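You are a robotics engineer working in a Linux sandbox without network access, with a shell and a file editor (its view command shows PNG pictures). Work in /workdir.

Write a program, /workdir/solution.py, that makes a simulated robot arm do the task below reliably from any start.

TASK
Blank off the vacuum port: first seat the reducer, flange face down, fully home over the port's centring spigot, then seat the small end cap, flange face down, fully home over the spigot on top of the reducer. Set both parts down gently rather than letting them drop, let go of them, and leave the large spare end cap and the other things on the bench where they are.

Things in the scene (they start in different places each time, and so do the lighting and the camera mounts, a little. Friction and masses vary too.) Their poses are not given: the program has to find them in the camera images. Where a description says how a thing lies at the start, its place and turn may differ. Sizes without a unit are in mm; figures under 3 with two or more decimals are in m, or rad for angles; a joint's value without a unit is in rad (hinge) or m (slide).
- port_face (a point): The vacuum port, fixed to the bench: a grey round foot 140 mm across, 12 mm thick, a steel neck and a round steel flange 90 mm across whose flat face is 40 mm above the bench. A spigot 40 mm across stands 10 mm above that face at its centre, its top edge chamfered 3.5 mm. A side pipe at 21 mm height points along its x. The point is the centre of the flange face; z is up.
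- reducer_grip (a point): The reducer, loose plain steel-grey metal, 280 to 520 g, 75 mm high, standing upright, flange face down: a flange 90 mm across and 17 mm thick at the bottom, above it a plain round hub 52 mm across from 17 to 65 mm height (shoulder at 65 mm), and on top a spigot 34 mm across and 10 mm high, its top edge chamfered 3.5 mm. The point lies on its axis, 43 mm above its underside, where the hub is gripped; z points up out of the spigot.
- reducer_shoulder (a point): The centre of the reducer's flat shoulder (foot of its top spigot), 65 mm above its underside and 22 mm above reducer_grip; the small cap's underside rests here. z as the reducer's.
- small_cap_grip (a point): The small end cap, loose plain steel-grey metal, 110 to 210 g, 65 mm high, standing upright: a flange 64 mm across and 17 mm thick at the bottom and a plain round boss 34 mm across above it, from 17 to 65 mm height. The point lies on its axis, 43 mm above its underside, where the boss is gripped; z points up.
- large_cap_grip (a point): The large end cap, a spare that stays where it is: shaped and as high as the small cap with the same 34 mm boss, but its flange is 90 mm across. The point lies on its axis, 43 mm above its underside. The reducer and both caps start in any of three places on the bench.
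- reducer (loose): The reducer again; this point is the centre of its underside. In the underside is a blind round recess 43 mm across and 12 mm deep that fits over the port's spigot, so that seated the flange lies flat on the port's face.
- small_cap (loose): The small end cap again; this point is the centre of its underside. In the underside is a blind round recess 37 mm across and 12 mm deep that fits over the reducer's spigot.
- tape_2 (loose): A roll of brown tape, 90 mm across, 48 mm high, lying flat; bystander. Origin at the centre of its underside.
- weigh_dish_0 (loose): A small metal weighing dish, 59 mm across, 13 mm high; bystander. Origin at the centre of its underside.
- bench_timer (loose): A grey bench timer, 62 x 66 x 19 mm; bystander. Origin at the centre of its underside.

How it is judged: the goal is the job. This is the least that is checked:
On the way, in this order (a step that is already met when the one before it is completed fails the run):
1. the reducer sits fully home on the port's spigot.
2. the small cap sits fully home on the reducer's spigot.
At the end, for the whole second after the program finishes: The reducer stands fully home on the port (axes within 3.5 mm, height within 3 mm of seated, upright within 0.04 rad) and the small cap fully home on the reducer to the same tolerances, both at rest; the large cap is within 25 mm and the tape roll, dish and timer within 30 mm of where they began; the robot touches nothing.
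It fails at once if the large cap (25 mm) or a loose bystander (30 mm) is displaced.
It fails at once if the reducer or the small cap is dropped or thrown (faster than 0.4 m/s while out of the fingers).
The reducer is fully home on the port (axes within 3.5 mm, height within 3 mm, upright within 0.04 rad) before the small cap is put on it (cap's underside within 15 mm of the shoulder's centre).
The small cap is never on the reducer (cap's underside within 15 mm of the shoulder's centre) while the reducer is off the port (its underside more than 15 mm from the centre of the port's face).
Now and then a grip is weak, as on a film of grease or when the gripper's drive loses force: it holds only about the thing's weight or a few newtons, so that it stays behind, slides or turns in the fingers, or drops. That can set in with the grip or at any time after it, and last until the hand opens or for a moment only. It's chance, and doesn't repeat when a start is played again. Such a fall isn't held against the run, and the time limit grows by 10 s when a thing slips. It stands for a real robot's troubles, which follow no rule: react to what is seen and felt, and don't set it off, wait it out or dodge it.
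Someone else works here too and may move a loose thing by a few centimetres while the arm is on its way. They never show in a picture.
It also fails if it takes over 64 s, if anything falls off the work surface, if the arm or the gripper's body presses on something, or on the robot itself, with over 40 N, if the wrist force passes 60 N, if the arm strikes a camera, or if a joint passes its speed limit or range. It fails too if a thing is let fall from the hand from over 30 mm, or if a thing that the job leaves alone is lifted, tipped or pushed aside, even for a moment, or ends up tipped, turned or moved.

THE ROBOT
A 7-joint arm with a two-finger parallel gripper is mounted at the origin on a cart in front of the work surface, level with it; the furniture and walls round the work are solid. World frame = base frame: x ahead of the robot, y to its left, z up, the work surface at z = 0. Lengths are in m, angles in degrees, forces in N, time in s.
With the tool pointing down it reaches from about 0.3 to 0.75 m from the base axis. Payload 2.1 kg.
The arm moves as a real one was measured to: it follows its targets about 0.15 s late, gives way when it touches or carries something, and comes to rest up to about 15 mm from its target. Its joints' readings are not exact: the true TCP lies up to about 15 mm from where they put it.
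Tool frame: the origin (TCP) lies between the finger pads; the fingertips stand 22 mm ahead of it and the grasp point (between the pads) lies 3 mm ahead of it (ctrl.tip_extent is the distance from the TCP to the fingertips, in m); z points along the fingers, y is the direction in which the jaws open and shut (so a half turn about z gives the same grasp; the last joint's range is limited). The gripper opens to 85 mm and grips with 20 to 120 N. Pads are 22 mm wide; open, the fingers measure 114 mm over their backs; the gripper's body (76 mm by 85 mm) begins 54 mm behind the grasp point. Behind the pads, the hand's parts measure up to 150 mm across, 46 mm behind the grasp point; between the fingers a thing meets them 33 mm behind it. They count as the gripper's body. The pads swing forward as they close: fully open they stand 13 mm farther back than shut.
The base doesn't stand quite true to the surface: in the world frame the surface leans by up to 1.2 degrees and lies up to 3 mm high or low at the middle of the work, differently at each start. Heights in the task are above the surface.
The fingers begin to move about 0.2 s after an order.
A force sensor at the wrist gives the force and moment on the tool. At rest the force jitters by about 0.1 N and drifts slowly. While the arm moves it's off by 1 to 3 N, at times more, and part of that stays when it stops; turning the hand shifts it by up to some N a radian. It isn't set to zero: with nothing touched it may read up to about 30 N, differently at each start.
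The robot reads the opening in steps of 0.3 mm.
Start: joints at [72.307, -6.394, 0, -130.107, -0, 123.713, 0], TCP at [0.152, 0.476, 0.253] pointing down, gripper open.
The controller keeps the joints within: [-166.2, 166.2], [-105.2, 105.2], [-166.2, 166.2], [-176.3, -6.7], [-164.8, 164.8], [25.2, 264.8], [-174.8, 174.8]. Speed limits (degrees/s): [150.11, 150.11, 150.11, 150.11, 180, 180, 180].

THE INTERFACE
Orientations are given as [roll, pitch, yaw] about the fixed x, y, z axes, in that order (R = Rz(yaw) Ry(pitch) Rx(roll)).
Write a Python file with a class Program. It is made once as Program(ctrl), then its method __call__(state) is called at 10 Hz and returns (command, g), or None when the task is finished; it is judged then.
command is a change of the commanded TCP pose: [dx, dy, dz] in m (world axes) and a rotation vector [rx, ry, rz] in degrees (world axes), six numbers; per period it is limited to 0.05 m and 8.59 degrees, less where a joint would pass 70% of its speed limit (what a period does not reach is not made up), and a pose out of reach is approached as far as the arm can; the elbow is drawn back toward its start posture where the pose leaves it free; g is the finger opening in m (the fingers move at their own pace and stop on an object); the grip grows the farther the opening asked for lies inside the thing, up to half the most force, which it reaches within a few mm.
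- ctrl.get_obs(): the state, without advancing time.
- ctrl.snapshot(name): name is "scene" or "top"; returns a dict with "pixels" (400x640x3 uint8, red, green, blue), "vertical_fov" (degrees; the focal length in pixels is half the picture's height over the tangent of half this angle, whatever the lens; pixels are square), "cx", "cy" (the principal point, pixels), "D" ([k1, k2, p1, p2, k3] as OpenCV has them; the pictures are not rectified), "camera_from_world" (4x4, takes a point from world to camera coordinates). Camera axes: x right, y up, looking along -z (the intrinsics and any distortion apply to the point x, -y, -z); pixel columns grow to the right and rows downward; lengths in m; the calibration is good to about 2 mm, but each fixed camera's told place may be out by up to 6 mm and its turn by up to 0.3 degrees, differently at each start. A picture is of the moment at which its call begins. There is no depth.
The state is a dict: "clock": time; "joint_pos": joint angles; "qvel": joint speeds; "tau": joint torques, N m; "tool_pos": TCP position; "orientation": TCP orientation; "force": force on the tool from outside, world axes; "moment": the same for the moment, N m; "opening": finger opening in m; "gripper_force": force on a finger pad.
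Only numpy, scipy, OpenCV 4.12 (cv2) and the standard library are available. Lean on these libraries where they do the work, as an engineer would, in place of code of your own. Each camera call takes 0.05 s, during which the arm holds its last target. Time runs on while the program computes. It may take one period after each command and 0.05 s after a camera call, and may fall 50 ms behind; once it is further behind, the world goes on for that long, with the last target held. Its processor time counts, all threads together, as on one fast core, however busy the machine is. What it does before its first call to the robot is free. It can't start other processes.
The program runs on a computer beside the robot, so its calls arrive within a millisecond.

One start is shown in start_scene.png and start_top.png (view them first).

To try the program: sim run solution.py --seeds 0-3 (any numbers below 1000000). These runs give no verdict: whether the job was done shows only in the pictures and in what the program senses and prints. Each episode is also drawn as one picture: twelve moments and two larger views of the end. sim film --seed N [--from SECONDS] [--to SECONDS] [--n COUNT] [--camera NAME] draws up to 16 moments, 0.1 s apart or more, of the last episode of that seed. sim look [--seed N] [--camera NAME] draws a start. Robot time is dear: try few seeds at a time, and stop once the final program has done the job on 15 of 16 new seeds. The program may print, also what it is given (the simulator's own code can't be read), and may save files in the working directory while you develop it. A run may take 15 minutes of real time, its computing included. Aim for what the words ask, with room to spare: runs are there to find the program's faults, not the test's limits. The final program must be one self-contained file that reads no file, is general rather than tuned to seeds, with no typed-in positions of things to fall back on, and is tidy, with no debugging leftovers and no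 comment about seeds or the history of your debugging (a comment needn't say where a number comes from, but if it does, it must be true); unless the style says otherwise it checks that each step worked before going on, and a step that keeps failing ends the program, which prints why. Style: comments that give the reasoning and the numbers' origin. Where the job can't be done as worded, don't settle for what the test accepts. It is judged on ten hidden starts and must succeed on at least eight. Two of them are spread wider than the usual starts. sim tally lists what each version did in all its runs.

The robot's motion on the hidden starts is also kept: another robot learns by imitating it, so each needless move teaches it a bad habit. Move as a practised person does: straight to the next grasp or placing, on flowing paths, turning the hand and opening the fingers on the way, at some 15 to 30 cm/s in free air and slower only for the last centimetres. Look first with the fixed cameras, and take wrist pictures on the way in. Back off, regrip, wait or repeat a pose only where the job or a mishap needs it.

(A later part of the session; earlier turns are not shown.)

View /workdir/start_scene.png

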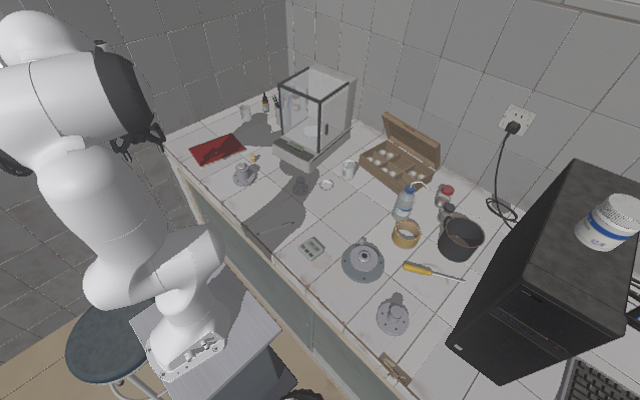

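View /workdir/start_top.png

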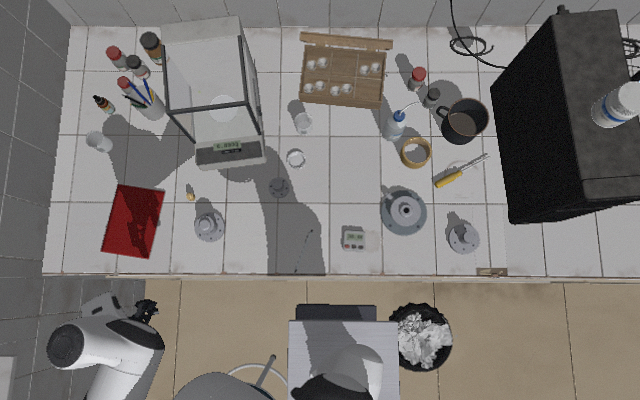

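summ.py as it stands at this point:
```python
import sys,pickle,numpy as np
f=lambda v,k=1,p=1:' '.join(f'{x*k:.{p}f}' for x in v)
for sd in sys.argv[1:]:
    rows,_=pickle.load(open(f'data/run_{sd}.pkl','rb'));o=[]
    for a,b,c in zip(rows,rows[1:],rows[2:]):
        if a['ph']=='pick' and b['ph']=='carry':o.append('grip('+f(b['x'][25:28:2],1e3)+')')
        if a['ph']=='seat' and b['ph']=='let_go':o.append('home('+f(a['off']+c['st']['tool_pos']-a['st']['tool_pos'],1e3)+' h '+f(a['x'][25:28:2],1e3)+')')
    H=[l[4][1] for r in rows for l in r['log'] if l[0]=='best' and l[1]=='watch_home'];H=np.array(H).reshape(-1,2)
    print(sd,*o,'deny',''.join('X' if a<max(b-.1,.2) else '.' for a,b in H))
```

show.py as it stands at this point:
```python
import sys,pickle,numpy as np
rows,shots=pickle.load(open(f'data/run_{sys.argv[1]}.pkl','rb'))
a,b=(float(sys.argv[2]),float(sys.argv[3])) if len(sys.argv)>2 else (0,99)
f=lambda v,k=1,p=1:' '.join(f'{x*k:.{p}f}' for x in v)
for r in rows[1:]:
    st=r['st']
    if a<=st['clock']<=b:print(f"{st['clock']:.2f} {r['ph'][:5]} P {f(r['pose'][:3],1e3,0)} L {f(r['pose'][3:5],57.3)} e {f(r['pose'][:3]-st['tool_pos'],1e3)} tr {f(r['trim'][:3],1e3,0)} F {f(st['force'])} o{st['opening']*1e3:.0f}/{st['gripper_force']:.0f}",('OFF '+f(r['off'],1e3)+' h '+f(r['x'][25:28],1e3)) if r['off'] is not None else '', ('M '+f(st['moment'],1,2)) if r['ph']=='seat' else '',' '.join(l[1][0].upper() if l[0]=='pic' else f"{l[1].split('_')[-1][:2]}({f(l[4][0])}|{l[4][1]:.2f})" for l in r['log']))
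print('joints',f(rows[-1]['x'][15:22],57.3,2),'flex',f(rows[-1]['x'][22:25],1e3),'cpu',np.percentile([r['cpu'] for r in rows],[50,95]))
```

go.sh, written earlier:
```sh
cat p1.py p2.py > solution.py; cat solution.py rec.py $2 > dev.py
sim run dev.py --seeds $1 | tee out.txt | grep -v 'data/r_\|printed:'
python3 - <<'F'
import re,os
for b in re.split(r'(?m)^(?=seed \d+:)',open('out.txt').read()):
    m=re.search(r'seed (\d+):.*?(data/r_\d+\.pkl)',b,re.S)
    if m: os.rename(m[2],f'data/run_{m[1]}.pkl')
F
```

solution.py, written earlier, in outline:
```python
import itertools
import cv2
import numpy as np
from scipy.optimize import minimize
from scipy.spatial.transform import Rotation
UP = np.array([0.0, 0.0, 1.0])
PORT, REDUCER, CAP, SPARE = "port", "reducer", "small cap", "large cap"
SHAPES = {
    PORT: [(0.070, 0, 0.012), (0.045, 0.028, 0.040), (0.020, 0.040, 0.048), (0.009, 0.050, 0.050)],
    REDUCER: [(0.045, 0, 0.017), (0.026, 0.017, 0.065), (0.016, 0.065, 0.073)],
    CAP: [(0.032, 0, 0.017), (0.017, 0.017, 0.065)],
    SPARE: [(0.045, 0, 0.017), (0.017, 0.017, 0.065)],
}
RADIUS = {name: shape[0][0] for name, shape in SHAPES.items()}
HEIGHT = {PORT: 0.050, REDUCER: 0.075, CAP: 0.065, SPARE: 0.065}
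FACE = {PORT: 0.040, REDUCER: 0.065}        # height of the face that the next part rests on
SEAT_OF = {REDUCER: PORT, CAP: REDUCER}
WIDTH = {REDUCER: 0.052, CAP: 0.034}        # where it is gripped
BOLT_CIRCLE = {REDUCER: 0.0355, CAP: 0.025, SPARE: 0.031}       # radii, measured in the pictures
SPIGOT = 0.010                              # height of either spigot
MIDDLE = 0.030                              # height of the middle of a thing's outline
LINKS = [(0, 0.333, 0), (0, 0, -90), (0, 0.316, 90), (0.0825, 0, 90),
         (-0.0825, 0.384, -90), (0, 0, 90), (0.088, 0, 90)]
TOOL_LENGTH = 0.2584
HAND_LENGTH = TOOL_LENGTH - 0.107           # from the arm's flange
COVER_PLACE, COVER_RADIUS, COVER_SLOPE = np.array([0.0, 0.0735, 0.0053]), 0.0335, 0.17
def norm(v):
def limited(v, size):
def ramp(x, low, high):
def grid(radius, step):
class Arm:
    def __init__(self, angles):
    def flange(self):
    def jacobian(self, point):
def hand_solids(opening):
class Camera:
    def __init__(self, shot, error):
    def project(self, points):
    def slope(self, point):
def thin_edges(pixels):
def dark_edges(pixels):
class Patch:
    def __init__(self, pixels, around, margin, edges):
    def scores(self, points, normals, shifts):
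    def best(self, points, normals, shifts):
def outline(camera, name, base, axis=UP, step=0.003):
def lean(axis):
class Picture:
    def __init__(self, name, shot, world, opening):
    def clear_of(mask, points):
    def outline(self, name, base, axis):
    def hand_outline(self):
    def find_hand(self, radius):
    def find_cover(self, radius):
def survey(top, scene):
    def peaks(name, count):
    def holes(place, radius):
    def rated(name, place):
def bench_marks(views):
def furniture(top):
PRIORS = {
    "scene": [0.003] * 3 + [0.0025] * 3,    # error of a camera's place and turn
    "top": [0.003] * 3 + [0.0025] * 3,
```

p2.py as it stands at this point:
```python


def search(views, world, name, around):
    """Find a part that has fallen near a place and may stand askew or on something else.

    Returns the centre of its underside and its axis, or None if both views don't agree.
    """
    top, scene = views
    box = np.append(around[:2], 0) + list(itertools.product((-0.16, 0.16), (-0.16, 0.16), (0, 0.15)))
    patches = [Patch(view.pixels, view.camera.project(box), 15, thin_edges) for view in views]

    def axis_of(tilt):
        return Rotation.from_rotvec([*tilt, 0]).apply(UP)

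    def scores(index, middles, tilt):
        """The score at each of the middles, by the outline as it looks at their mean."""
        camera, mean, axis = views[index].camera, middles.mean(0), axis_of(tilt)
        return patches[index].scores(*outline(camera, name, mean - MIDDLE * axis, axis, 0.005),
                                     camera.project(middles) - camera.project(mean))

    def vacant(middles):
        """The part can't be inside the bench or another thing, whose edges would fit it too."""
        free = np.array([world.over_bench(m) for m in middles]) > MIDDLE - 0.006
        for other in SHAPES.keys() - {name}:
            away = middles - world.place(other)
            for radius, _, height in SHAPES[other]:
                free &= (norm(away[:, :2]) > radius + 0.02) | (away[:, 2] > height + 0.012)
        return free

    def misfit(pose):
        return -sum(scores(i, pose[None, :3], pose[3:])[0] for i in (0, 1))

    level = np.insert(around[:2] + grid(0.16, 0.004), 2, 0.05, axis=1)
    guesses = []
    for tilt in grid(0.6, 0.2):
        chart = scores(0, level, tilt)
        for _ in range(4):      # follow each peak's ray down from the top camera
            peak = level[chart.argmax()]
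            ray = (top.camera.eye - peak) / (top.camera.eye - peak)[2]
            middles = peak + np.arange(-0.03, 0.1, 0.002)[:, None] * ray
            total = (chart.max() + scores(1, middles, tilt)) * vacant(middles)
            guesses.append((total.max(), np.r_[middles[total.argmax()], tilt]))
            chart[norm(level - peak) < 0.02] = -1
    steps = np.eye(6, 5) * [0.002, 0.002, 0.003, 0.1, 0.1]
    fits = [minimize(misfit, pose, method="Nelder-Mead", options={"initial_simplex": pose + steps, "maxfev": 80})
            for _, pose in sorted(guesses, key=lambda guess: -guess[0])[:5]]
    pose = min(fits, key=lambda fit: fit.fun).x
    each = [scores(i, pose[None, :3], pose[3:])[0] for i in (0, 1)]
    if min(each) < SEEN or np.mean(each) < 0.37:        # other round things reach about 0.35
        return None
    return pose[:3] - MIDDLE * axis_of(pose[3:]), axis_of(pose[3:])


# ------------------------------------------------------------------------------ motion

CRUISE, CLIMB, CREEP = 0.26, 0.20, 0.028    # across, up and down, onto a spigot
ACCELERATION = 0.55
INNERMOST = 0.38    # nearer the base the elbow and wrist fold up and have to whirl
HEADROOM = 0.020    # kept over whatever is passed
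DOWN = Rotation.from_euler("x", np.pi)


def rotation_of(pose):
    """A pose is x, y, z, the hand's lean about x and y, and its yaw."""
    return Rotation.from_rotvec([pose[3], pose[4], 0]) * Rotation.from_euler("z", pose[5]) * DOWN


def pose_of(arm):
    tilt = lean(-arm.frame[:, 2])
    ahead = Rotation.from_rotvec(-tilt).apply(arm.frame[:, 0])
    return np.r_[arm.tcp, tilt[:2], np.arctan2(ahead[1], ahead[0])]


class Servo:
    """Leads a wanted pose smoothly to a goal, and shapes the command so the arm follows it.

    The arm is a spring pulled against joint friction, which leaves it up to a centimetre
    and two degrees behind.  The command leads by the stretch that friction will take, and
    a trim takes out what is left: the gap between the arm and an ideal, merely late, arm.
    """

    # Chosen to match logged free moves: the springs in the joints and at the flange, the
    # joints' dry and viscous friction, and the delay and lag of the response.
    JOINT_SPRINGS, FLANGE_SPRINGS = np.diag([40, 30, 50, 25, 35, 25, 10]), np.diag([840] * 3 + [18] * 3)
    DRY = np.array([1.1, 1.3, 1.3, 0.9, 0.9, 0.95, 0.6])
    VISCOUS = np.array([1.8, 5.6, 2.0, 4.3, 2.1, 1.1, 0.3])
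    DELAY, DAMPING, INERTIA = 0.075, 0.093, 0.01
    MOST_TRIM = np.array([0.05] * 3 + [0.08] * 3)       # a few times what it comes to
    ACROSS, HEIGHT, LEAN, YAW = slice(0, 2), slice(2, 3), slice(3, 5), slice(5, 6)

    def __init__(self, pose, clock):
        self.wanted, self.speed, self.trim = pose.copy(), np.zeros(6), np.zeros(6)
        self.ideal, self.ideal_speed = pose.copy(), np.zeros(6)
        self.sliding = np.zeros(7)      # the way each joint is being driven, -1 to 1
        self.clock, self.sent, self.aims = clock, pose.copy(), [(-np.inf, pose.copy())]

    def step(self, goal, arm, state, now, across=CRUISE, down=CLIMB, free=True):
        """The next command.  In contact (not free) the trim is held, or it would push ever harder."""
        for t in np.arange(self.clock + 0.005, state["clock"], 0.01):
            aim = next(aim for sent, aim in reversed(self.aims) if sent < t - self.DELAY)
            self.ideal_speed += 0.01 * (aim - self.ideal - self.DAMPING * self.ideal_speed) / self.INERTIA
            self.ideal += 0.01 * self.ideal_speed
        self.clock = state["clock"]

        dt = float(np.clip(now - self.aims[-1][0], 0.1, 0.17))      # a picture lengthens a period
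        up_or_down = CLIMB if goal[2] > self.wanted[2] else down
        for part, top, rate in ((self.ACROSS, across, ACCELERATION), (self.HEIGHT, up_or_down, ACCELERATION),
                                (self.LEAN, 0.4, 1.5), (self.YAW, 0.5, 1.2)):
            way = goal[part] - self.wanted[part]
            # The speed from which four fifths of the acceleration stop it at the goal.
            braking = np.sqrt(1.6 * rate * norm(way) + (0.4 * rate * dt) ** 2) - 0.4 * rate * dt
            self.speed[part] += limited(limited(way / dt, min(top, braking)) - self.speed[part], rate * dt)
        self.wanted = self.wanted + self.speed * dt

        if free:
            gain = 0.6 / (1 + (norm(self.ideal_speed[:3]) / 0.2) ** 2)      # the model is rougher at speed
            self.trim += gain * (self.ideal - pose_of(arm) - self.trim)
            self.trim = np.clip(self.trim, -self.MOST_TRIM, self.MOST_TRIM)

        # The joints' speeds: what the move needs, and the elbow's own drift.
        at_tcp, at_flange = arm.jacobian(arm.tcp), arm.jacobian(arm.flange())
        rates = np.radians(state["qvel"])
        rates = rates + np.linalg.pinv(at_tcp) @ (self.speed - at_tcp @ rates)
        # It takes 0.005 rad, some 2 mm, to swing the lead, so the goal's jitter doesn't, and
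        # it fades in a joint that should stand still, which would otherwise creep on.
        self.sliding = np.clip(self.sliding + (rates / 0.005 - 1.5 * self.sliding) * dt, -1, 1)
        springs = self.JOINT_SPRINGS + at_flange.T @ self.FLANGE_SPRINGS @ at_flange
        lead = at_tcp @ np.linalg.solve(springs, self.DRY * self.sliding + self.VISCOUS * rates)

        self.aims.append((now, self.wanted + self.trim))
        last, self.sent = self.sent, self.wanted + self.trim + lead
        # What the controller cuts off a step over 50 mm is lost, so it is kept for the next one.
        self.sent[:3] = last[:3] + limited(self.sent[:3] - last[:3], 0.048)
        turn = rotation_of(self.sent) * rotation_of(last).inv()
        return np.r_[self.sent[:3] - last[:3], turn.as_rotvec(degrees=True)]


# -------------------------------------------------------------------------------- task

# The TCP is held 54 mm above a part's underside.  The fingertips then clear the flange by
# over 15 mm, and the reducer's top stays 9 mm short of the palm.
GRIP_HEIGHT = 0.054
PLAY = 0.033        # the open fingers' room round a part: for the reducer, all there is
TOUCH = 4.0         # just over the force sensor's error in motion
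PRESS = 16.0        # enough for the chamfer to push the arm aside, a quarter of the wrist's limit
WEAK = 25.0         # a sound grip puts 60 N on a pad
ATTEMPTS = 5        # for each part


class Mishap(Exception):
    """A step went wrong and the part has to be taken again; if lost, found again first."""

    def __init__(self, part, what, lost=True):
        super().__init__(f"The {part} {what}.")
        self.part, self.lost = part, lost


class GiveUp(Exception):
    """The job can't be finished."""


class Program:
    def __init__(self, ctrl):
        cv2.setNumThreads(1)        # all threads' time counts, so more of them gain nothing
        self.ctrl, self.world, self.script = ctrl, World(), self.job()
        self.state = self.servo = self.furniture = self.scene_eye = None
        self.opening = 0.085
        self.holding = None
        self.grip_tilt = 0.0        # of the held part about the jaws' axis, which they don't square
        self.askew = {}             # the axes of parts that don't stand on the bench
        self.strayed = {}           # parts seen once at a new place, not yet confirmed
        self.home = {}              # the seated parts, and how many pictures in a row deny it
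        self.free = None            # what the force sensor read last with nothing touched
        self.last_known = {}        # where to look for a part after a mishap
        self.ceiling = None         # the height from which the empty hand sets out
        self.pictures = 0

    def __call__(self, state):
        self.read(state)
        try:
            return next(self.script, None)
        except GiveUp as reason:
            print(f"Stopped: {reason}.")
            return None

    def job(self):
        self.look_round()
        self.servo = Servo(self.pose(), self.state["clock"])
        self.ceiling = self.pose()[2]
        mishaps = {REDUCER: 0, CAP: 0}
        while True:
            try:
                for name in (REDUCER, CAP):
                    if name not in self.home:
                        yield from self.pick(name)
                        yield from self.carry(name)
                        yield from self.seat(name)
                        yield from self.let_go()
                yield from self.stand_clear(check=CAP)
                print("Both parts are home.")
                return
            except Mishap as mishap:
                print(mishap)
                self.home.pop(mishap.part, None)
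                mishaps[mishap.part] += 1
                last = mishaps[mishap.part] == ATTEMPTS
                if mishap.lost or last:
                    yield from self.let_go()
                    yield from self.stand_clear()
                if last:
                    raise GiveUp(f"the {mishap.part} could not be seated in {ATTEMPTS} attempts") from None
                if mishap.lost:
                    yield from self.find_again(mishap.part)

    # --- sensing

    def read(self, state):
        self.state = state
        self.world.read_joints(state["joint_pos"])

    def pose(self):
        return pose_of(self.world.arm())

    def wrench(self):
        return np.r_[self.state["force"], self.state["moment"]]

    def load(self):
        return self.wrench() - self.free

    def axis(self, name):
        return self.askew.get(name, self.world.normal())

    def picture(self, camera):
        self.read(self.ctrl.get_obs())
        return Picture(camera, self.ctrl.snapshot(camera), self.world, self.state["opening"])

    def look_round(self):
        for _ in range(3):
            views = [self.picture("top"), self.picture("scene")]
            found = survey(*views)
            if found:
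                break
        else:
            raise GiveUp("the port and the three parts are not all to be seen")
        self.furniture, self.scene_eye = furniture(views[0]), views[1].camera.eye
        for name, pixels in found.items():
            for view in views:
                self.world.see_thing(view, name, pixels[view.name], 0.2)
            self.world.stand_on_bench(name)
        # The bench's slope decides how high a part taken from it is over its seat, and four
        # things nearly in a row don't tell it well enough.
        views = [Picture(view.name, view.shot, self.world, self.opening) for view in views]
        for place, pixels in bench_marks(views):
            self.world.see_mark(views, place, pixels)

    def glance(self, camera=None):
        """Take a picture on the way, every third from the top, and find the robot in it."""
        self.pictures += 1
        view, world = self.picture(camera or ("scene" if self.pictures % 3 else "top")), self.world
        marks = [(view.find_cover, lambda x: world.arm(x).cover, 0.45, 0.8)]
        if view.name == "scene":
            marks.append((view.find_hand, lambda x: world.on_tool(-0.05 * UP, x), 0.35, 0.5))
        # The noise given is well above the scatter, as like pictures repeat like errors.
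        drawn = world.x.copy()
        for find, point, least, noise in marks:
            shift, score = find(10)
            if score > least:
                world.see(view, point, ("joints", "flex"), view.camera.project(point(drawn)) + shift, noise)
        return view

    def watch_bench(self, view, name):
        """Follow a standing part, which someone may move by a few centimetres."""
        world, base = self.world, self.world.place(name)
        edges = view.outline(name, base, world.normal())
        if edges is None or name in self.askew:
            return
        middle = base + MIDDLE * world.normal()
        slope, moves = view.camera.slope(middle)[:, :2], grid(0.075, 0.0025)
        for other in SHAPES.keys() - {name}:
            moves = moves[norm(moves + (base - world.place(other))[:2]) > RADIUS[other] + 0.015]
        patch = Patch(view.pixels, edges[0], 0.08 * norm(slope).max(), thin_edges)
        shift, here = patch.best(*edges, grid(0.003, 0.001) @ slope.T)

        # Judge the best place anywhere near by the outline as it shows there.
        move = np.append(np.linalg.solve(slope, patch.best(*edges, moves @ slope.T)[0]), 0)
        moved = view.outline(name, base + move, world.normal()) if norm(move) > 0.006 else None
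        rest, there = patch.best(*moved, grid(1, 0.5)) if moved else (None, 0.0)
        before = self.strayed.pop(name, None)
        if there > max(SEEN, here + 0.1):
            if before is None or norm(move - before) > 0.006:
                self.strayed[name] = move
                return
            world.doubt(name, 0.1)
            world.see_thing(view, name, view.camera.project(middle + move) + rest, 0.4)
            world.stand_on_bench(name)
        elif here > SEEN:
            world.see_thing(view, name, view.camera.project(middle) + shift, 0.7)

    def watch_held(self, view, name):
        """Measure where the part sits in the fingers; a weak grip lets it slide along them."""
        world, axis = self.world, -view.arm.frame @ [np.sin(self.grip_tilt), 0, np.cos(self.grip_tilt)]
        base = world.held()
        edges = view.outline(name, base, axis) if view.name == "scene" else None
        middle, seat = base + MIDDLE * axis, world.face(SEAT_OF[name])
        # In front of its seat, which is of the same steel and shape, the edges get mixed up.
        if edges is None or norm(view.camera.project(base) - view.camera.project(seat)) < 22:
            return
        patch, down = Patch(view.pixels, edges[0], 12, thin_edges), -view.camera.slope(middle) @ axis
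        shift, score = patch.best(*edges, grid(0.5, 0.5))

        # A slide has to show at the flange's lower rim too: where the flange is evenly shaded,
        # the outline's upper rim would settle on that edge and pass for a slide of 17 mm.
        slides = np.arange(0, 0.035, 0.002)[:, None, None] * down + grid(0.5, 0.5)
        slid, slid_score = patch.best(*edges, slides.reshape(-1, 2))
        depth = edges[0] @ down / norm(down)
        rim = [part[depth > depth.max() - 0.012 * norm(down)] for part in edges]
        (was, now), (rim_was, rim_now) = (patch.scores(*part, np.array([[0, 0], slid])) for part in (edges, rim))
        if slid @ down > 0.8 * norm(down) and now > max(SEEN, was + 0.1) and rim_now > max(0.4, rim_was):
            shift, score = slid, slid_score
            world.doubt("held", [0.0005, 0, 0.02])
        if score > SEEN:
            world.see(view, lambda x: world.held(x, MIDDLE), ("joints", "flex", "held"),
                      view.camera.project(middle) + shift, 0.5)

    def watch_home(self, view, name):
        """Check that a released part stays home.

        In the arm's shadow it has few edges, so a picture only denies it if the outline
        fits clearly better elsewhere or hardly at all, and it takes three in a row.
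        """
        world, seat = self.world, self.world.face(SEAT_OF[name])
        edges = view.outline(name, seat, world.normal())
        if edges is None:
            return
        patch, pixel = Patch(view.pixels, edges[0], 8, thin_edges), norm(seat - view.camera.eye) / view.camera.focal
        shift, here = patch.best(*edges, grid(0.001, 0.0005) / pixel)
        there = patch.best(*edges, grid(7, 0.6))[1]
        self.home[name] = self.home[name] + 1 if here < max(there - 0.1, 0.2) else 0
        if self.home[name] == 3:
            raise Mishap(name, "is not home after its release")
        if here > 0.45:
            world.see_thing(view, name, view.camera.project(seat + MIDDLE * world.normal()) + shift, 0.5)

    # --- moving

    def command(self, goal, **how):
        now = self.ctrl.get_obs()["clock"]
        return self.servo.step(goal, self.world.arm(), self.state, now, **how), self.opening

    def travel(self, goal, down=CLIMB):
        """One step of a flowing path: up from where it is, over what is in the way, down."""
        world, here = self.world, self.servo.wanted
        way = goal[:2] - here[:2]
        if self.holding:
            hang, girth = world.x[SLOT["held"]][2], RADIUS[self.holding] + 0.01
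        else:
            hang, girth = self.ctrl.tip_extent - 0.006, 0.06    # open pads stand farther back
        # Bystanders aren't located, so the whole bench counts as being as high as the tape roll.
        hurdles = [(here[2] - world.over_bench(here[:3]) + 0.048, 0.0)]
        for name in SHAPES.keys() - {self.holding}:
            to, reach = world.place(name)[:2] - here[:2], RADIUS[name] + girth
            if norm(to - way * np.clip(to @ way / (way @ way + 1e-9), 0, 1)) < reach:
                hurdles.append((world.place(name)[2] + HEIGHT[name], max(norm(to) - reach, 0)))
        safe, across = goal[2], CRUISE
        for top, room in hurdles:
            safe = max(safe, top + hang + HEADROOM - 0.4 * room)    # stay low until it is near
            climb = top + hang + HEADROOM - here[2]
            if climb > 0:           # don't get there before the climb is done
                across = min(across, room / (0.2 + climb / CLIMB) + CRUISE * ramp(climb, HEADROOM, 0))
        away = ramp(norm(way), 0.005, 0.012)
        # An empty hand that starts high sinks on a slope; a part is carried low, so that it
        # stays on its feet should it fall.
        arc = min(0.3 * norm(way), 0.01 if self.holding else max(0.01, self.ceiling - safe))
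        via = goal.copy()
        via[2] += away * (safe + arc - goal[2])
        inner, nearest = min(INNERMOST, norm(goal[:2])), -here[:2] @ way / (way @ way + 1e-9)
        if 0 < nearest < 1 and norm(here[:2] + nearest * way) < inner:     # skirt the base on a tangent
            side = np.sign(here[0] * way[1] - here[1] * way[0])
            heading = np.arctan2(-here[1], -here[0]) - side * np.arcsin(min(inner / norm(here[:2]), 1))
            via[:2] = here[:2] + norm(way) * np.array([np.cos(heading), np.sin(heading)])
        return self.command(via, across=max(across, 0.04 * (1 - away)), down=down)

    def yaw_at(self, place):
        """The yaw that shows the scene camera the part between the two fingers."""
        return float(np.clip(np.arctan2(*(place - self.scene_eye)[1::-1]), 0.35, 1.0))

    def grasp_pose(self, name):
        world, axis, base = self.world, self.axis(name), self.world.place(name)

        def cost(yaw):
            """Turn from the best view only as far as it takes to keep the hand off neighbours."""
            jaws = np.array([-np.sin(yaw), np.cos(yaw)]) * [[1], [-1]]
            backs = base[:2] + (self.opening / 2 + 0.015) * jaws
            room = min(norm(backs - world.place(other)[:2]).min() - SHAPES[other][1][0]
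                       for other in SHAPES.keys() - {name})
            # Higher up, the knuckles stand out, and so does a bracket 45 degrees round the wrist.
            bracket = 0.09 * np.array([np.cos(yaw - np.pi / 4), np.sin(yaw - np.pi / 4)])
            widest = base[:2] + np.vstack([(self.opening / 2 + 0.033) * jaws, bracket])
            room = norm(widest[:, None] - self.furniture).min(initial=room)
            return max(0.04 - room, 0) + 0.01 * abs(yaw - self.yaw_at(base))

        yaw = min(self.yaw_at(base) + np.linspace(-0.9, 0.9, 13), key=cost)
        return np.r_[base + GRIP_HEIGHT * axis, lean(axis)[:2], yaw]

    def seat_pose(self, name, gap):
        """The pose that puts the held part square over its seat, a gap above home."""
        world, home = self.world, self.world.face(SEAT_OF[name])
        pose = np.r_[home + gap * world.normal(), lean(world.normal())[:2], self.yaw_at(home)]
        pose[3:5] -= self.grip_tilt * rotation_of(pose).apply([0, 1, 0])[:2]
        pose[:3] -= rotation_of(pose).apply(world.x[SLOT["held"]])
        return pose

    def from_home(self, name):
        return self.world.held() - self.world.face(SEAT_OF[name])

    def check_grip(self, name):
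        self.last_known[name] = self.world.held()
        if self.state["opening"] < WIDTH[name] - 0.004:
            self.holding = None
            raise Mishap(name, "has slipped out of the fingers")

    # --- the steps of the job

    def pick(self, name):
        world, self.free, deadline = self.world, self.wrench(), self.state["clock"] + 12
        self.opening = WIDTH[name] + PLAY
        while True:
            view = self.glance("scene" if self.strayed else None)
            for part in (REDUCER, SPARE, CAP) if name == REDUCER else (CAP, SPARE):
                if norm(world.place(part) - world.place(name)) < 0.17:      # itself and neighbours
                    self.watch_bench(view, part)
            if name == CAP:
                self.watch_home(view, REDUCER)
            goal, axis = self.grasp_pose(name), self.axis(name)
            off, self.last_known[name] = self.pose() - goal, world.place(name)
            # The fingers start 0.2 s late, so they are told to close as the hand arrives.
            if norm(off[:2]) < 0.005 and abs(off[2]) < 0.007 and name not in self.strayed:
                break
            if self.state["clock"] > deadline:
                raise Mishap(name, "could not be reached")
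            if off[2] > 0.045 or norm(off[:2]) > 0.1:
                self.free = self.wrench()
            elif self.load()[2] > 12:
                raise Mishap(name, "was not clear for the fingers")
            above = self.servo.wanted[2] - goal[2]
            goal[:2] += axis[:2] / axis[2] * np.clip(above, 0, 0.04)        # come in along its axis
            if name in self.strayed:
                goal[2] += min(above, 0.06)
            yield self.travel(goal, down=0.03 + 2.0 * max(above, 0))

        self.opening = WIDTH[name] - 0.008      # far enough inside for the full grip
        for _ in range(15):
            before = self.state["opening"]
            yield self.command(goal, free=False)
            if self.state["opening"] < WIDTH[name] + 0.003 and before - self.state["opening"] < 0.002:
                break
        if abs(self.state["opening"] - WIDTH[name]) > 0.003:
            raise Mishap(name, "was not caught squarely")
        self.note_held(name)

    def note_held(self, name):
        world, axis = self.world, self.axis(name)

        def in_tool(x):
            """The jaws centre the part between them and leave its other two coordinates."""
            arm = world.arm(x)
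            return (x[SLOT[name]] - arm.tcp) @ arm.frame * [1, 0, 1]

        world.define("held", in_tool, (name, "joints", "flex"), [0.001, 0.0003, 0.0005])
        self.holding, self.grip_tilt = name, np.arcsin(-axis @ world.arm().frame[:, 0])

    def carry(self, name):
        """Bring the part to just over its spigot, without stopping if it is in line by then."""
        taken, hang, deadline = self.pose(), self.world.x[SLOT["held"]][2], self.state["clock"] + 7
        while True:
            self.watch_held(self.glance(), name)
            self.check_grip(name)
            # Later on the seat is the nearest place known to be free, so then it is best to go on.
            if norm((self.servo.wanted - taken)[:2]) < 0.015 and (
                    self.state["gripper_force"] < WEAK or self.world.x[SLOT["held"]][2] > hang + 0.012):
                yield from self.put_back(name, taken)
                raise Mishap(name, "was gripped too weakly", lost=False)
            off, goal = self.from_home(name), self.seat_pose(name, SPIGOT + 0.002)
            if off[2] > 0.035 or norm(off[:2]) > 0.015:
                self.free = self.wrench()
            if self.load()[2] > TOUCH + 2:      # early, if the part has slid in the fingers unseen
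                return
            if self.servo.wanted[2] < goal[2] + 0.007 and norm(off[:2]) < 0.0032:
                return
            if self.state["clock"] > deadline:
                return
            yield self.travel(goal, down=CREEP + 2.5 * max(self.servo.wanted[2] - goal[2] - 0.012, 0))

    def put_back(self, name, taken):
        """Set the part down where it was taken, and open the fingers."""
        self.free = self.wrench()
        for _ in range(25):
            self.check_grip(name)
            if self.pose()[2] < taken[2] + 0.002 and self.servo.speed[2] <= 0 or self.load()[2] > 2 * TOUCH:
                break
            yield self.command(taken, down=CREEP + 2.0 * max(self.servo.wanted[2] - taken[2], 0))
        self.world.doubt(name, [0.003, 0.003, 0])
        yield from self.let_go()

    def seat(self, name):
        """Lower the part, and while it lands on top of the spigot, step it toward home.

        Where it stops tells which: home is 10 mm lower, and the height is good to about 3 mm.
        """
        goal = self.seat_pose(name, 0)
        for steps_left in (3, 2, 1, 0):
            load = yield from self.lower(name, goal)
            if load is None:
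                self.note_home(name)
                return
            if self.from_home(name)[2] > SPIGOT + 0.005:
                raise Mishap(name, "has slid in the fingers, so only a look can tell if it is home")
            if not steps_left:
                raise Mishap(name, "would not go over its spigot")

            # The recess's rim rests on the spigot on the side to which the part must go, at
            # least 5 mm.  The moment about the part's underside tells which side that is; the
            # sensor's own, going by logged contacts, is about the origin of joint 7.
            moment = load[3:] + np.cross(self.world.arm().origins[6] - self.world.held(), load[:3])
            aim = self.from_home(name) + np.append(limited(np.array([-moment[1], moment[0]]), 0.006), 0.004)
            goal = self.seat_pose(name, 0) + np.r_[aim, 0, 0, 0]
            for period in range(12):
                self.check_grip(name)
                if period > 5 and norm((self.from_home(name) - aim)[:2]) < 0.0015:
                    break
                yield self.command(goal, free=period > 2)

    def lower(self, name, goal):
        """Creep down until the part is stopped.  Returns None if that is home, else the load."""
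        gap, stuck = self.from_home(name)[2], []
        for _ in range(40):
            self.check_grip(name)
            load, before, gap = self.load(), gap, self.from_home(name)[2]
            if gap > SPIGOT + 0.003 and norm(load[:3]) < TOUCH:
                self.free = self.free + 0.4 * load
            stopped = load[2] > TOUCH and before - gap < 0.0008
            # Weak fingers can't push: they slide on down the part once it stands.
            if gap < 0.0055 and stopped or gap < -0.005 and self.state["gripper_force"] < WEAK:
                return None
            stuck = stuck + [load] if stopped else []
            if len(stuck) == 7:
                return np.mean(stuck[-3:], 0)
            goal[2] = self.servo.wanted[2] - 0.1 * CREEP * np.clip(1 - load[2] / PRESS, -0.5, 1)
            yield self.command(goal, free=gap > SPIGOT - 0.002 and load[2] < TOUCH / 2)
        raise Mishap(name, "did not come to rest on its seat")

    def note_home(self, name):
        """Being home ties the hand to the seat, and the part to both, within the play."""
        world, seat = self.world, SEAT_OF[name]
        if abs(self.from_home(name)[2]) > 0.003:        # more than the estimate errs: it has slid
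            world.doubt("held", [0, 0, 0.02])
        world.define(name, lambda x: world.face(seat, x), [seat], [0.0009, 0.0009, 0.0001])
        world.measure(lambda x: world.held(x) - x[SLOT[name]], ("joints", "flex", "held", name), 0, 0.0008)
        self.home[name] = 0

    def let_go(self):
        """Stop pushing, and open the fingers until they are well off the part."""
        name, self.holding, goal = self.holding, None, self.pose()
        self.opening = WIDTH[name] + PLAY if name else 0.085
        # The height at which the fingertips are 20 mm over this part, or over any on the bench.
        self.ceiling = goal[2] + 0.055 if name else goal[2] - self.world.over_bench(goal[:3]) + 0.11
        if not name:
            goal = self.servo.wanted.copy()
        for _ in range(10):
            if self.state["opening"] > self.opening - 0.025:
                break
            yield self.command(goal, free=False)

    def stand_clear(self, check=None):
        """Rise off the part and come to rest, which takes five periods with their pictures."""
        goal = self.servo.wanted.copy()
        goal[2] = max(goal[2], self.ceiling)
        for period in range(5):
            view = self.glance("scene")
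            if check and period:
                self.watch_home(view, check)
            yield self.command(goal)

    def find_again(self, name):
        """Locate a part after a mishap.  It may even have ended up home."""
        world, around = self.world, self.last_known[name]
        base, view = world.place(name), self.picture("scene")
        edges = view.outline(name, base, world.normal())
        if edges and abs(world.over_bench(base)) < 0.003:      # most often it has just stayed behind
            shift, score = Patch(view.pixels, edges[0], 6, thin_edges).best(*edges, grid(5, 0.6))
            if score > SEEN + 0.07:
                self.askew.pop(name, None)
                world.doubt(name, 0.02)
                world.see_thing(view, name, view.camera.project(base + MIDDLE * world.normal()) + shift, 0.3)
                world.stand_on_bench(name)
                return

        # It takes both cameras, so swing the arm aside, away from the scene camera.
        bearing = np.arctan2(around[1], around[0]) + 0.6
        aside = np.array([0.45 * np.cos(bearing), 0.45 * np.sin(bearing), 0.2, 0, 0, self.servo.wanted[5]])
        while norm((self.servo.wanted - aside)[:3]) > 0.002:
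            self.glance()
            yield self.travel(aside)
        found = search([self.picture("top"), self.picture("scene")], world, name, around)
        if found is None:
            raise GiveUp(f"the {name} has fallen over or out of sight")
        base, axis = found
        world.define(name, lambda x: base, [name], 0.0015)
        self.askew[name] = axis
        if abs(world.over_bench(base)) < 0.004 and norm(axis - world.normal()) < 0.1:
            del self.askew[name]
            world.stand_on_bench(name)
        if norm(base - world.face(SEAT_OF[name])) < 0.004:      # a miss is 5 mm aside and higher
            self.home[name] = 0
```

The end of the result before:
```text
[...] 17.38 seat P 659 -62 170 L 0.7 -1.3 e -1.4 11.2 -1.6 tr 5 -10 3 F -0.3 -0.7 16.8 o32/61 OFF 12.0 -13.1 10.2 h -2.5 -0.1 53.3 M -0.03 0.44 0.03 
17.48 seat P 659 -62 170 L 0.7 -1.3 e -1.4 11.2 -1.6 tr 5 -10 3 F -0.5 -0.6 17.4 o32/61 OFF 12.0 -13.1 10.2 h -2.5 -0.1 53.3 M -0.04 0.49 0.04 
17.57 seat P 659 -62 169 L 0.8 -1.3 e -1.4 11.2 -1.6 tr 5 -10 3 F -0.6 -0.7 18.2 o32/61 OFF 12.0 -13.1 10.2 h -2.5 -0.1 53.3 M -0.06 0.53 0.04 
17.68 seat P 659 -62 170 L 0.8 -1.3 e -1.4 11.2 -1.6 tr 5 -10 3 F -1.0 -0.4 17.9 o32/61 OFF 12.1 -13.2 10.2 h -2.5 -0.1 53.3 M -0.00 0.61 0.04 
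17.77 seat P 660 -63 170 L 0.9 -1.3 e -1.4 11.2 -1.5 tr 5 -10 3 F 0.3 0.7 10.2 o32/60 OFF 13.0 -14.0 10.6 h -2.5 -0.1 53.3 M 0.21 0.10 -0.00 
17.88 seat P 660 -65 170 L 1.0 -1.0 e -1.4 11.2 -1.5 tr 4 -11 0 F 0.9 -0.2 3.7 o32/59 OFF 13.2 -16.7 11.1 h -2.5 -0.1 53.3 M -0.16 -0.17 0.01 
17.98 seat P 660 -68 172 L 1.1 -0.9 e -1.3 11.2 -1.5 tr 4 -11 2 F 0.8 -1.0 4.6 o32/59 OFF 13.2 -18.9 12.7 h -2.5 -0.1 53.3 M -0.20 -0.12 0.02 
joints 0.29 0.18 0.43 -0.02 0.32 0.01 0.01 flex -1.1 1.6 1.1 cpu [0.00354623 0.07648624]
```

```bash
cd /workdir && cat > mom.py <<'E'
import pickle,sys,numpy as np
from solution import *
A=[];B=[]
for n in sys.argv[1:]:
    rows,_=pickle.load(open(f'data/run_{n}.pkl','rb'))
    w=lambda r:np.r_[r['st']['force'],r['st']['moment']]
    free=None;cur=[]
    for r in rows:
        if r['off'] is None: free=None;continue
        if r['off'][2]>.0125: free=w(r) if free is None else free+.4*(w(r)-free)
        if r['ph']!='seat':continue
        l=w(r)-free
        if l[2]>6 and r['off'][2]>.0085:
            W=World();W.x=r['x'];W.readings=np.radians(r['st']['joint_pos'])
            m=l[3:]+np.cross(W.arm().origins[6]-W.held(),l[:3])
            c=np.array([-m[1],m[0]])/l[2]
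            t=-r['off'][:2]
            cur.append('%.0f@%.0f'%(1e3*norm(c),np.degrees(np.angle((c[0]+1j*c[1])/(t[0]+1j*t[1])))))
        elif cur: print(n,round(r['st']['clock'],1),(1e3*t).round(1),' '.join(cur));cur=[]
E
python3 mom.py 9 10 54 102 103
```

```text
9 7.2 [-1.4 -6.8] 23@29
9 19.9 [8.4 1.4] 12@-8 22@-2 14@-19 15@-15
10 29.2 [-8.  4.] 23@-4 23@17 17@6 21@-0 21@6 18@2 32@-9
54 9.0 [0.9 5. ] 65@33
102 7.4 [-8.1 -3.9] 17@-21 19@25 15@24 14@-3 18@8 19@8 17@-4 20@-9
102 9.6 [-14.5  -4.2] 20@20 19@45 19@43 18@25 23@25 20@20 24@20 19@42
102 11.8 [-16.5  -3.6] 32@3 31@18 28@13 27@17 27@23 25@14 30@21 30@15
102 24.0 [-21.7  -3.7] 23@18 27@39 24@33 27@31 27@37
102 33.2 [ 2.8 -4. ] 10@-32 19@-11 27@4 17@44
103 7.0 [5.2 4.3] 36@-7 21@2
103 15.6 [-7.7  3.6] 22@38 24@23 25@-0 22@12 20@18 17@3 19@7 19@21
103 17.8 [-12.1  13.2] 23@27 21@15 27@3 25@18 23@20 21@25 20@28 16@34
103 19.9 [-16.5  19.9] 42@35 31@31 36@24 29@19 33@14 33@27 34@22
```

```bash
cd /workdir && cat > inj_aim.py <<'E'
_fa=World.face
_ANG=[0]
def _f(s,n,x=None):
    p=_fa(s,n,x)
    if _sys._getframe(1).f_code.co_name in('seat_pose','from_home'):
        a=_ANG[0]+2*(n==REDUCER);p=p+.0085*np.array([np.cos(a),np.sin(a),0])
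    return p
World.face=_f
_lr=_P.look_round
def _l(s):
    _lr(s);_ANG[0]=s.scene_eye[0]*3000;print('inj',[(-8.5*np.array([np.cos(a),np.sin(a)])).round(1) for a in (_ANG[0],_ANG[0]+2)])
_P.look_round=_l
E
bash go.sh 102-103 inj_aim.py; python3 summ.py 102 103; for n in 102 103; do python3 show.py $n | grep seat | cut -c1-150 | awk '{print $1,$14,$15,$16,$17, $18,$19,$20,$21,$22,$23,$24,$25,$26}' | awk 'NR%2==1'; done
```

```text
seed 102: ran (21.55 s, 0.4 s of it while the program computed)
  peaks (forces smoothed over 0.04 s; joint_speed as a share of its limit): {'wrist_N': 12.58, 'joint_speed': 0.24}; upsets: ['reducer was moved 26 mm at 1.3 s']
    inj [array([-7.8, -3.4]), array([ 6.3, -5.7])]
    Both parts are home.
seed 103: ran (25.28 s, 0.43 s of it while the program computed)
  peaks (forces smoothed over 0.04 s; joint_speed as a share of its limit): {'wrist_N': 14.95, 'joint_speed': 0.3}; upsets: ['reducer was moved 18 mm at 1.3 s']
    inj [array([7.6, 3.7]), array([-6.6,  5.4])]
    Both parts are home.
seed 102 drawn, picture: /workdir/pics/film_99_102.png
seed 103 drawn, picture: /workdir/pics/film_99_103.png
2 run
102 grip(-1.3 53.0) home(-5.5 -5.6 -0.2 h -1.9 52.2) grip(-0.3 52.1) home(8.2 -4.3 1.2 h 0.5 52.2) deny ..............
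103 grip(-1.4 52.5) home(10.6 1.2 -0.2 h -1.4 51.9) grip(-2.0 53.4) home(-2.9 3.0 1.2 h -2.0 52.5) deny ....................
6.10 tr -2 -7 10 F 5.2 -4.2 -5.2 o50/64 OFF 0.7 0.1 11.2
6.35 tr -2 -8 10 F 4.3 -4.1 -2.4 o50/64 OFF -0.1 0.7 10.0
6.55 tr -2 -8 10 F 2.8 -3.8 5.9 o50/64 OFF 0.9 1.2 9.8
6.75 tr -2 -8 10 F 2.7 -2.8 7.6 o50/65 OFF 0.9 1.1 9.7
6.95 tr -2 -8 10 F 3.1 -2.4 8.3 o50/65 OFF 1.1 0.9 9.5
7.15 tr -2 -8 10 F 3.2 -1.9 8.2 o50/65 OFF 1.3 0.7 9.6
7.35 tr -1 -7 7 F 4.5 -3.7 -6.2 o50/64 OFF -3.7 -5.8 10.8
7.55 tr 0 -7 7 F 4.7 -3.8 -4.1 o50/64 OFF -3.2 -6.4 17.0
7.75 tr 2 -7 5 F 5.0 -3.4 -5.0 o50/64 OFF -3.6 -4.1 16.7
7.95 tr 4 -7 3 F 5.1 -3.6 -4.6 o50/64 OFF -3.7 -4.7 16.4
8.15 tr 6 -7 2 F 5.2 -4.2 -4.6 o50/64 OFF -4.7 -4.4 14.5
8.35 tr 8 -7 3 F 4.8 -3.7 -4.3 o50/64 OFF -4.6 -3.7 12.7
8.55 tr 8 -7 3 F 4.2 -3.7 1.2 o50/64 OFF 2.2 -4.0 9.7
8.75 tr 8 -7 3 F 3.1 -3.4 7.8 o50/65 OFF 4.0 -3.8 9.7
8.95 tr 8 -7 3 F 2.6 -3.2 9.5 o50/65 OFF 4.0 -3.8 9.6
9.15 tr 8 -7 3 F 2.5 -3.2 10.2 o50/65 OFF 4.1 -3.7 9.6
9.35 tr 8 -7 3 F 2.0 -2.9 10.5 o50/65 OFF 4.2 -3.7 9.6
9.55 tr 5 -8 2 F 5.0 -3.5 -4.6 o50/64 OFF 3.6 -5.3 10.1
9.75 tr 3 -8 7 F 5.0 -3.4 -4.5 o50/64 OFF 2.9 -6.9 10.1
9.95 tr 0 -8 9 F 4.9 -3.5 -5.1 o50/64 OFF 3.1 -6.8 10.4
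10.15 tr -2 -8 9 F 5.1 -3.4 -5.0 o50/64 OFF 3.1 -6.3 12.8
10.35 tr -5 -8 9 F 5.1 -3.8 -4.8 o50/64 OFF 1.8 -6.6 13.9
10.55 tr -5 -7 9 F 5.2 -3.7 -4.3 o50/64 OFF -0.9 -6.7 13.1
10.75 tr -3 -7 9 F 5.5 -3.3 -4.7 o50/64 OFF -4.8 -6.6 10.4
10.95 tr -2 -7 8 F 2.0 -2.3 2.9 o50/64 OFF -5.5 -6.5 5.7
11.15 tr -2 -7 8 F 1.1 -3.7 -0.1 o50/64 OFF -5.4 -5.5 -0.1
17.00 tr 0 -7 6 F 5.1 -3.8 -3.1 o32/60 OFF 2.2 0.8 14.4
17.20 tr -1 -6 6 F 5.4 -3.8 -2.4 o32/60 OFF 1.6 -0.8 12.9
17.40 tr -1 -6 6 F 3.1 -3.8 5.6 o32/60 OFF 1.4 -1.2 10.8
17.60 tr -1 -6 6 F 2.5 -3.7 7.9 o32/61 OFF 1.5 -1.2 10.6
17.80 tr -1 -6 6 F 2.3 -3.7 9.7 o32/61 OFF 1.6 -1.2 10.4
18.00 tr -1 -6 6 F 1.6 -3.6 11.2 o32/61 OFF 1.6 -1.2 10.3
18.20 tr -1 -6 6 F 4.5 -2.6 -1.3 o32/60 OFF 2.4 -2.3 10.7
18.40 tr 1 -5 5 F 5.0 -4.1 -2.6 o32/60 OFF 3.8 -7.6 14.1
18.60 tr 2 -6 6 F 5.0 -4.0 -2.5 o32/60 OFF 5.1 -5.1 15.4
18.80 tr 2 -6 4 F 4.8 -3.5 -2.1 o32/60 OFF 5.0 -4.2 14.8
19.00 tr 2 -6 3 F 4.8 -4.3 -2.4 o32/60 OFF 6.6 -5.1 6.5
6.43 tr -2 -11 10 F 1.2 -0.3 1.8 o50/64 OFF 1.6 1.6 13.9
6.68 tr -1 -11 10 F 0.9 -0.9 2.0 o50/64 OFF -1.1 -0.4 9.6
6.88 tr -1 -11 10 F 0.1 -0.2 7.5 o50/64 OFF -0.1 -1.0 8.9
7.08 tr -1 -11 10 F -0.7 0.2 12.5 o50/65 OFF 1.6 -1.1 8.5
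7.28 tr -1 -11 10 F -0.9 -0.3 15.1 o50/65 OFF 2.4 -1.2 8.2
7.48 tr -1 -11 10 F -1.3 -0.4 15.5 o50/65 OFF 2.7 -1.2 8.1
7.68 tr -1 -11 10 F 0.4 -1.8 5.1 o50/64 OFF 3.7 -0.5 8.7
7.88 tr 2 -11 8 F 1.0 0.3 2.6 o50/64 OFF 5.0 3.2 12.5
8.08 tr 3 -12 9 F 0.5 -0.8 1.7 o50/64 OFF 6.0 2.2 13.2
8.28 tr 4 -11 7 F 0.8 -0.9 1.9 o50/64 OFF 7.1 1.0 13.9
8.48 tr 5 -12 6 F 0.9 -0.8 3.1 o50/64 OFF 7.1 2.3 12.7
8.68 tr 5 -12 6 F 1.5 -0.5 1.7 o50/64 OFF 9.0 1.2 4.0
15.68 tr -3 -12 7 F 0.8 -0.5 4.8 o32/59 OFF 1.9 1.3 11.9
15.93 tr -4 -13 6 F 0.9 -0.6 8.1 o32/60 OFF 1.7 1.4 10.9
16.13 tr -4 -13 6 F 0.1 0.0 12.9 o32/60 OFF 1.8 1.5 10.6
16.33 tr -4 -13 6 F 0.4 0.7 15.2 o32/61 OFF 1.8 1.4 10.5
16.53 tr -4 -13 6 F 0.2 1.0 16.8 o32/61 OFF 1.8 1.4 10.5
16.73 tr -4 -13 6 F -0.1 1.2 17.0 o32/61 OFF 1.8 1.3 10.5
16.93 tr -1 -13 4 F 0.4 -0.6 3.9 o32/59 OFF 1.7 -1.7 11.9
17.13 tr 1 -12 6 F 0.9 -0.3 4.7 o32/59 OFF 4.1 -3.2 16.1
17.33 tr 3 -12 4 F 1.0 -0.5 4.2 o32/59 OFF 4.7 -2.1 16.5
17.53 tr 4 -12 2 F 0.6 -0.3 4.7 o32/59 OFF 5.7 -1.9 17.2
17.73 tr 6 -12 2 F 1.1 -0.2 5.1 o32/59 OFF 5.5 -1.7 13.6
17.93 tr 6 -12 2 F -0.1 -0.2 12.3 o32/60 OFF 8.5 -1.3 10.8
18.13 tr 6 -12 2 F -0.5 -0.2 15.5 o32/60 OFF 8.6 -1.3 10.7
18.33 tr 6 -12 2 F -0.5 -0.4 17.2 o32/61 OFF 8.6 -1.3 10.6
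18.53 tr 6 -12 2 F -0.9 -0.4 18.3 o32/61 OFF 8.7 -1.2 10.5
18.73 tr 6 -12 2 F 0.6 -0.2 11.0 o32/60 OFF 8.5 -1.4 10.9
18.93 tr 1 -12 2 F 0.5 -0.2 4.5 o32/60 OFF 6.8 -1.3 11.3
19.13 tr -1 -12 6 F 1.0 -0.4 4.6 o32/60 OFF 6.3 -2.1 11.2
19.33 tr -4 -12 6 F 1.0 0.1 4.8 o32/60 OFF 7.1 -2.8 13.9
19.53 tr -6 -11 6 F 0.5 -0.6 4.8 o32/60 OFF 4.6 -2.4 15.3
19.73 tr -5 -12 6 F 1.0 -0.2 4.6 o32/60 OFF 0.5 -2.0 14.4
19.93 tr -4 -12 6 F -2.1 0.1 15.2 o32/61 OFF 0.9 -2.1 10.5
20.13 tr -4 -12 6 F -0.1 -0.3 12.6 o32/60 OFF 2.5 -2.1 10.7
20.33 tr -4 -12 6 F -0.7 -0.4 15.5 o32/61 OFF 2.6 -2.1 10.6
20.53 tr -4 -12 6 F -0.9 -0.6 17.2 o32/61 OFF 2.6 -2.1 10.5
20.73 tr -4 -12 6 F -0.2 -1.1 17.1 o32/61 OFF 2.6 -2.0 10.5
20.93 tr -3 -12 4 F 0.4 -0.3 3.6 o32/59 OFF -4.3 1.7 11.3
21.13 tr -1 -12 5 F 0.8 -0.5 5.1 o32/59 OFF -4.5 3.0 15.9
21.33 tr 1 -13 4 F 0.9 -0.6 4.3 o32/59 OFF -4.5 2.8 15.9
21.53 tr 3 -13 3 F 1.1 -0.4 4.3 o32/59 OFF -4.5 2.2 16.0
21.73 tr 4 -13 2 F 0.7 -0.8 4.4 o32/59 OFF -2.9 1.7 15.8
21.93 tr 4 -13 2 F 0.8 -0.5 5.0 o32/59 OFF -0.6 2.0 12.4
22.13 tr 4 -13 2 F -4.7 0.6 12.3 o32/60 OFF -1.3 2.6 7.7
22.33 tr 4 -13 2 F -4.6 0.6 13.7 o32/60 OFF -1.3 2.6 7.6
22.53 tr 4 -13 2 F -5.4 0.6 15.7 o32/60 OFF -1.4 2.8 7.2
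22.73 tr 4 -13 2 F -3.7 0.7 6.7 o32/60 OFF -2.1 3.0 6.4
```

```bash
cd /workdir && python3 - <<'E'
s=open('p2.py').read()
a=s.index("        goal = self.seat_pose(name, 0)\n        for steps_left"); b=s.index("        gap, stuck = self.from_home")
s=s[:a]+'''        goal = self.seat_pose(name, 0)
        for hops in range(HOPS + 1):
            load = yield from self.lower(name, goal, first=not hops)
            if load is None:
                self.note_home(name)
                return
            if self.from_home(name)[2] > SPIGOT + 0.005:
                raise Mishap(name, "has slid in the fingers, so only a look can tell if it is home")
            if hops == HOPS:
                raise Mishap(name, "would not go over its spigot")

            # The recess's rim rests on the spigot on the side to which the part must go, at
            # least 5 mm.  The moment about the part's underside tells which side that is; the
            # sensor's own, going by logged contacts, is about the origin of joint 7.
            moment = load[3:] + np.cross(self.world.arm().origins[6] - self.world.held(), load[:3])
            goal[:2] += limited(np.array([-moment[1], moment[0]]), 0.006)
            goal[2] = self.pose()[2] + 0.005
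            # The trim stays as the first descent left it.  In so small a move the joints
            # stick, and it would wind up and throw the next descent off.
            for _ in range(5):
                self.check_grip(name)
                yield self.command(goal, free=False)

    def lower(self, name, goal, first):
        """Creep down until the part is stopped.  Returns None if that is home, else the load."""
'''+s[b:]
s=s.replace("free=gap > SPIGOT - 0.002 and load[2] < TOUCH / 2)","free=first and gap > SPIGOT - 0.002 and load[2] < TOUCH / 2)")
s=s.replace("ATTEMPTS = 5        # for each part\n","ATTEMPTS = 5        # for each part\nHOPS = 4            # toward the spigot in each attempt; a miss of 10 mm takes only one or two\n")
open('p2.py','w').write(s)
E
bash go.sh 102-103 inj_aim.py; python3 summ.py 102 103; for n in 102 103; do python3 show.py $n | grep seat | cut -c1-150 | awk '{print $1,$14,$15,$16,$17, $18,$19,$20,$21,$22,$23,$24,$25,$26}' | awk 'NR%2==1'; done
```

```text
seed 102: ran (17.12 s, 0.42 s of it while the program computed)
  peaks (forces smoothed over 0.04 s; joint_speed as a share of its limit): {'wrist_N': 12.14, 'joint_speed': 0.24}; upsets: ['reducer was moved 26 mm at 1.3 s']
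    inj [array([-7.8, -3.4]), array([ 6.3, -5.7])]
    Both parts are home.
seed 103: ran (22.17 s, 0.53 s of it while the program computed)
  peaks (forces smoothed over 0.04 s; joint_speed as a share of its limit): {'wrist_N': 12.93, 'joint_speed': 0.3}; upsets: ['reducer was moved 18 mm at 1.4 s']
    inj [array([7.6, 3.7]), array([-6.6,  5.4])]
    Both parts are home.
seed 102 drawn, picture: /workdir/pics/film_101_102.png
seed 103 drawn, picture: /workdir/pics/film_101_103.png
2 run
102 grip(-0.8 53.0) home(-1.0 -0.1 5.1 h -1.4 52.1) grip(-0.0 51.4) home(6.6 -2.9 1.0 h 0.7 51.4) deny .............
103 grip(-1.4 52.6) home(8.8 2.5 -0.5 h -1.5 51.8) grip(-2.4 53.3) home(-7.6 2.6 1.0 h -2.4 52.5) deny ....................
6.12 tr -2 -7 10 F 5.1 -4.1 -5.1 o50/50 OFF 0.6 0.1 11.0
6.37 tr -2 -8 10 F 5.1 -3.6 -2.7 o50/49 OFF 0.0 0.7 10.0
6.57 tr -2 -8 10 F 6.0 -3.7 -1.1 o50/49 OFF 1.7 2.2 9.2
6.77 tr -2 -8 10 F 2.4 -3.8 5.2 o49/67 OFF -1.0 -0.0 5.2
12.47 tr -0 -6 6 F 5.1 -3.6 -2.8 o32/60 OFF 2.2 -0.0 15.0
12.67 tr -1 -6 6 F 5.1 -3.5 -2.1 o32/60 OFF 1.4 -0.7 13.5
12.87 tr -1 -6 6 F 3.3 -3.4 4.3 o32/60 OFF 1.0 -1.5 10.8
13.07 tr -1 -6 6 F 2.8 -3.2 6.3 o32/60 OFF 1.1 -1.4 10.6
13.27 tr -1 -6 6 F 2.0 -3.4 9.3 o32/61 OFF 1.2 -1.4 10.5
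13.47 tr -1 -6 6 F 1.6 -3.4 10.7 o32/61 OFF 1.2 -1.4 10.4
13.67 tr -1 -6 6 F 4.5 -3.3 -0.6 o32/60 OFF 2.3 -1.8 10.8
13.87 tr -1 -6 6 F 5.2 -4.0 -2.5 o32/60 OFF 3.9 -2.9 14.9
14.07 tr -1 -6 6 F 5.2 -3.6 -2.5 o32/60 OFF 5.1 -2.0 16.9
14.27 tr -1 -6 6 F 4.8 -3.1 -2.4 o32/60 OFF 5.0 -1.8 13.8
14.47 tr -1 -6 6 F 5.6 -4.3 -1.8 o32/60 OFF 6.7 -3.3 6.6
14.67 tr -1 -6 6 F 5.1 -4.8 0.6 o32/60 OFF 6.4 -3.1 1.1
6.53 tr -2 -11 10 F 1.1 -0.3 2.0 o50/64 OFF 1.6 1.6 14.0
6.78 tr -1 -10 10 F 0.7 -0.9 2.6 o50/64 OFF -1.1 -0.4 9.7
6.97 tr -1 -10 10 F 0.5 -0.4 7.4 o50/64 OFF -0.1 -1.0 9.1
7.17 tr -1 -10 10 F -0.7 -0.2 12.6 o50/65 OFF 1.6 -1.0 8.7
7.38 tr -1 -10 10 F -1.2 -0.3 15.7 o50/65 OFF 2.7 -1.2 8.3
7.58 tr -1 -10 10 F -1.4 -0.4 15.5 o50/65 OFF 2.8 -1.2 8.2
7.78 tr -1 -10 10 F 1.9 -2.1 5.5 o50/64 OFF 3.4 -0.0 8.8
7.97 tr -1 -10 10 F 1.3 -0.2 1.9 o50/64 OFF 2.1 5.9 11.9
8.18 tr -1 -10 10 F 0.9 -1.0 2.3 o50/64 OFF 3.0 4.4 15.1
8.38 tr -1 -10 10 F 0.4 -1.2 2.7 o50/64 OFF 2.1 3.7 12.5
8.57 tr -1 -10 10 F -0.3 -0.6 7.6 o50/64 OFF 3.8 3.8 9.1
8.78 tr -1 -10 10 F 2.5 -1.1 5.7 o50/64 OFF 5.0 3.2 7.9
8.97 tr -1 -10 10 F 3.7 -0.6 3.0 o50/64 OFF 8.1 2.2 0.8
15.97 tr -2 -12 6 F 1.0 -0.6 4.1 o32/59 OFF 1.7 1.2 11.7
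16.23 tr -3 -12 6 F 0.6 -0.4 8.7 o32/60 OFF 1.8 1.3 11.2
16.43 tr -3 -12 6 F 0.1 -0.3 14.1 o32/60 OFF 1.8 1.4 10.9
16.62 tr -3 -12 6 F 0.1 0.7 16.2 o32/61 OFF 1.9 1.4 10.8
16.82 tr -3 -12 6 F -0.1 1.1 18.1 o32/61 OFF 1.9 1.4 10.7
17.02 tr -3 -12 6 F 0.6 1.5 18.2 o32/61 OFF 1.8 1.2 10.8
17.23 tr -3 -12 6 F 0.2 -0.7 4.2 o32/59 OFF -7.0 -4.0 11.6
17.43 tr -3 -12 6 F 0.7 -0.6 4.9 o32/59 OFF -8.2 -4.5 18.3
17.62 tr -3 -12 6 F 1.1 -0.3 4.8 o32/59 OFF -8.9 -3.5 17.9
17.82 tr -3 -12 6 F -5.0 -1.9 24.5 o32/62 OFF -9.7 -4.6 10.7
18.02 tr -3 -12 6 F -0.1 -0.6 10.9 o32/60 OFF -8.5 -4.7 10.8
18.23 tr -3 -12 6 F -0.7 -0.6 12.9 o32/60 OFF -8.5 -4.7 10.7
18.43 tr -3 -12 6 F -1.1 -0.7 15.9 o32/61 OFF -8.1 -4.7 10.6
18.62 tr -3 -12 6 F -1.6 -1.4 17.7 o32/61 OFF -7.9 -4.6 10.5
18.82 tr -3 -12 6 F 0.4 -0.0 4.2 o32/59 OFF -8.7 1.6 10.6
19.02 tr -3 -12 6 F 0.4 -0.4 5.0 o32/59 OFF -7.9 3.5 16.8
19.23 tr -3 -12 6 F 0.8 -0.2 5.1 o32/59 OFF -7.8 2.2 17.6
19.43 tr -3 -12 6 F 0.4 -0.5 5.0 o32/59 OFF -8.3 2.2 10.8
19.62 tr -3 -12 6 F 0.8 -0.5 4.6 o32/59 OFF -8.2 2.5 2.9
```

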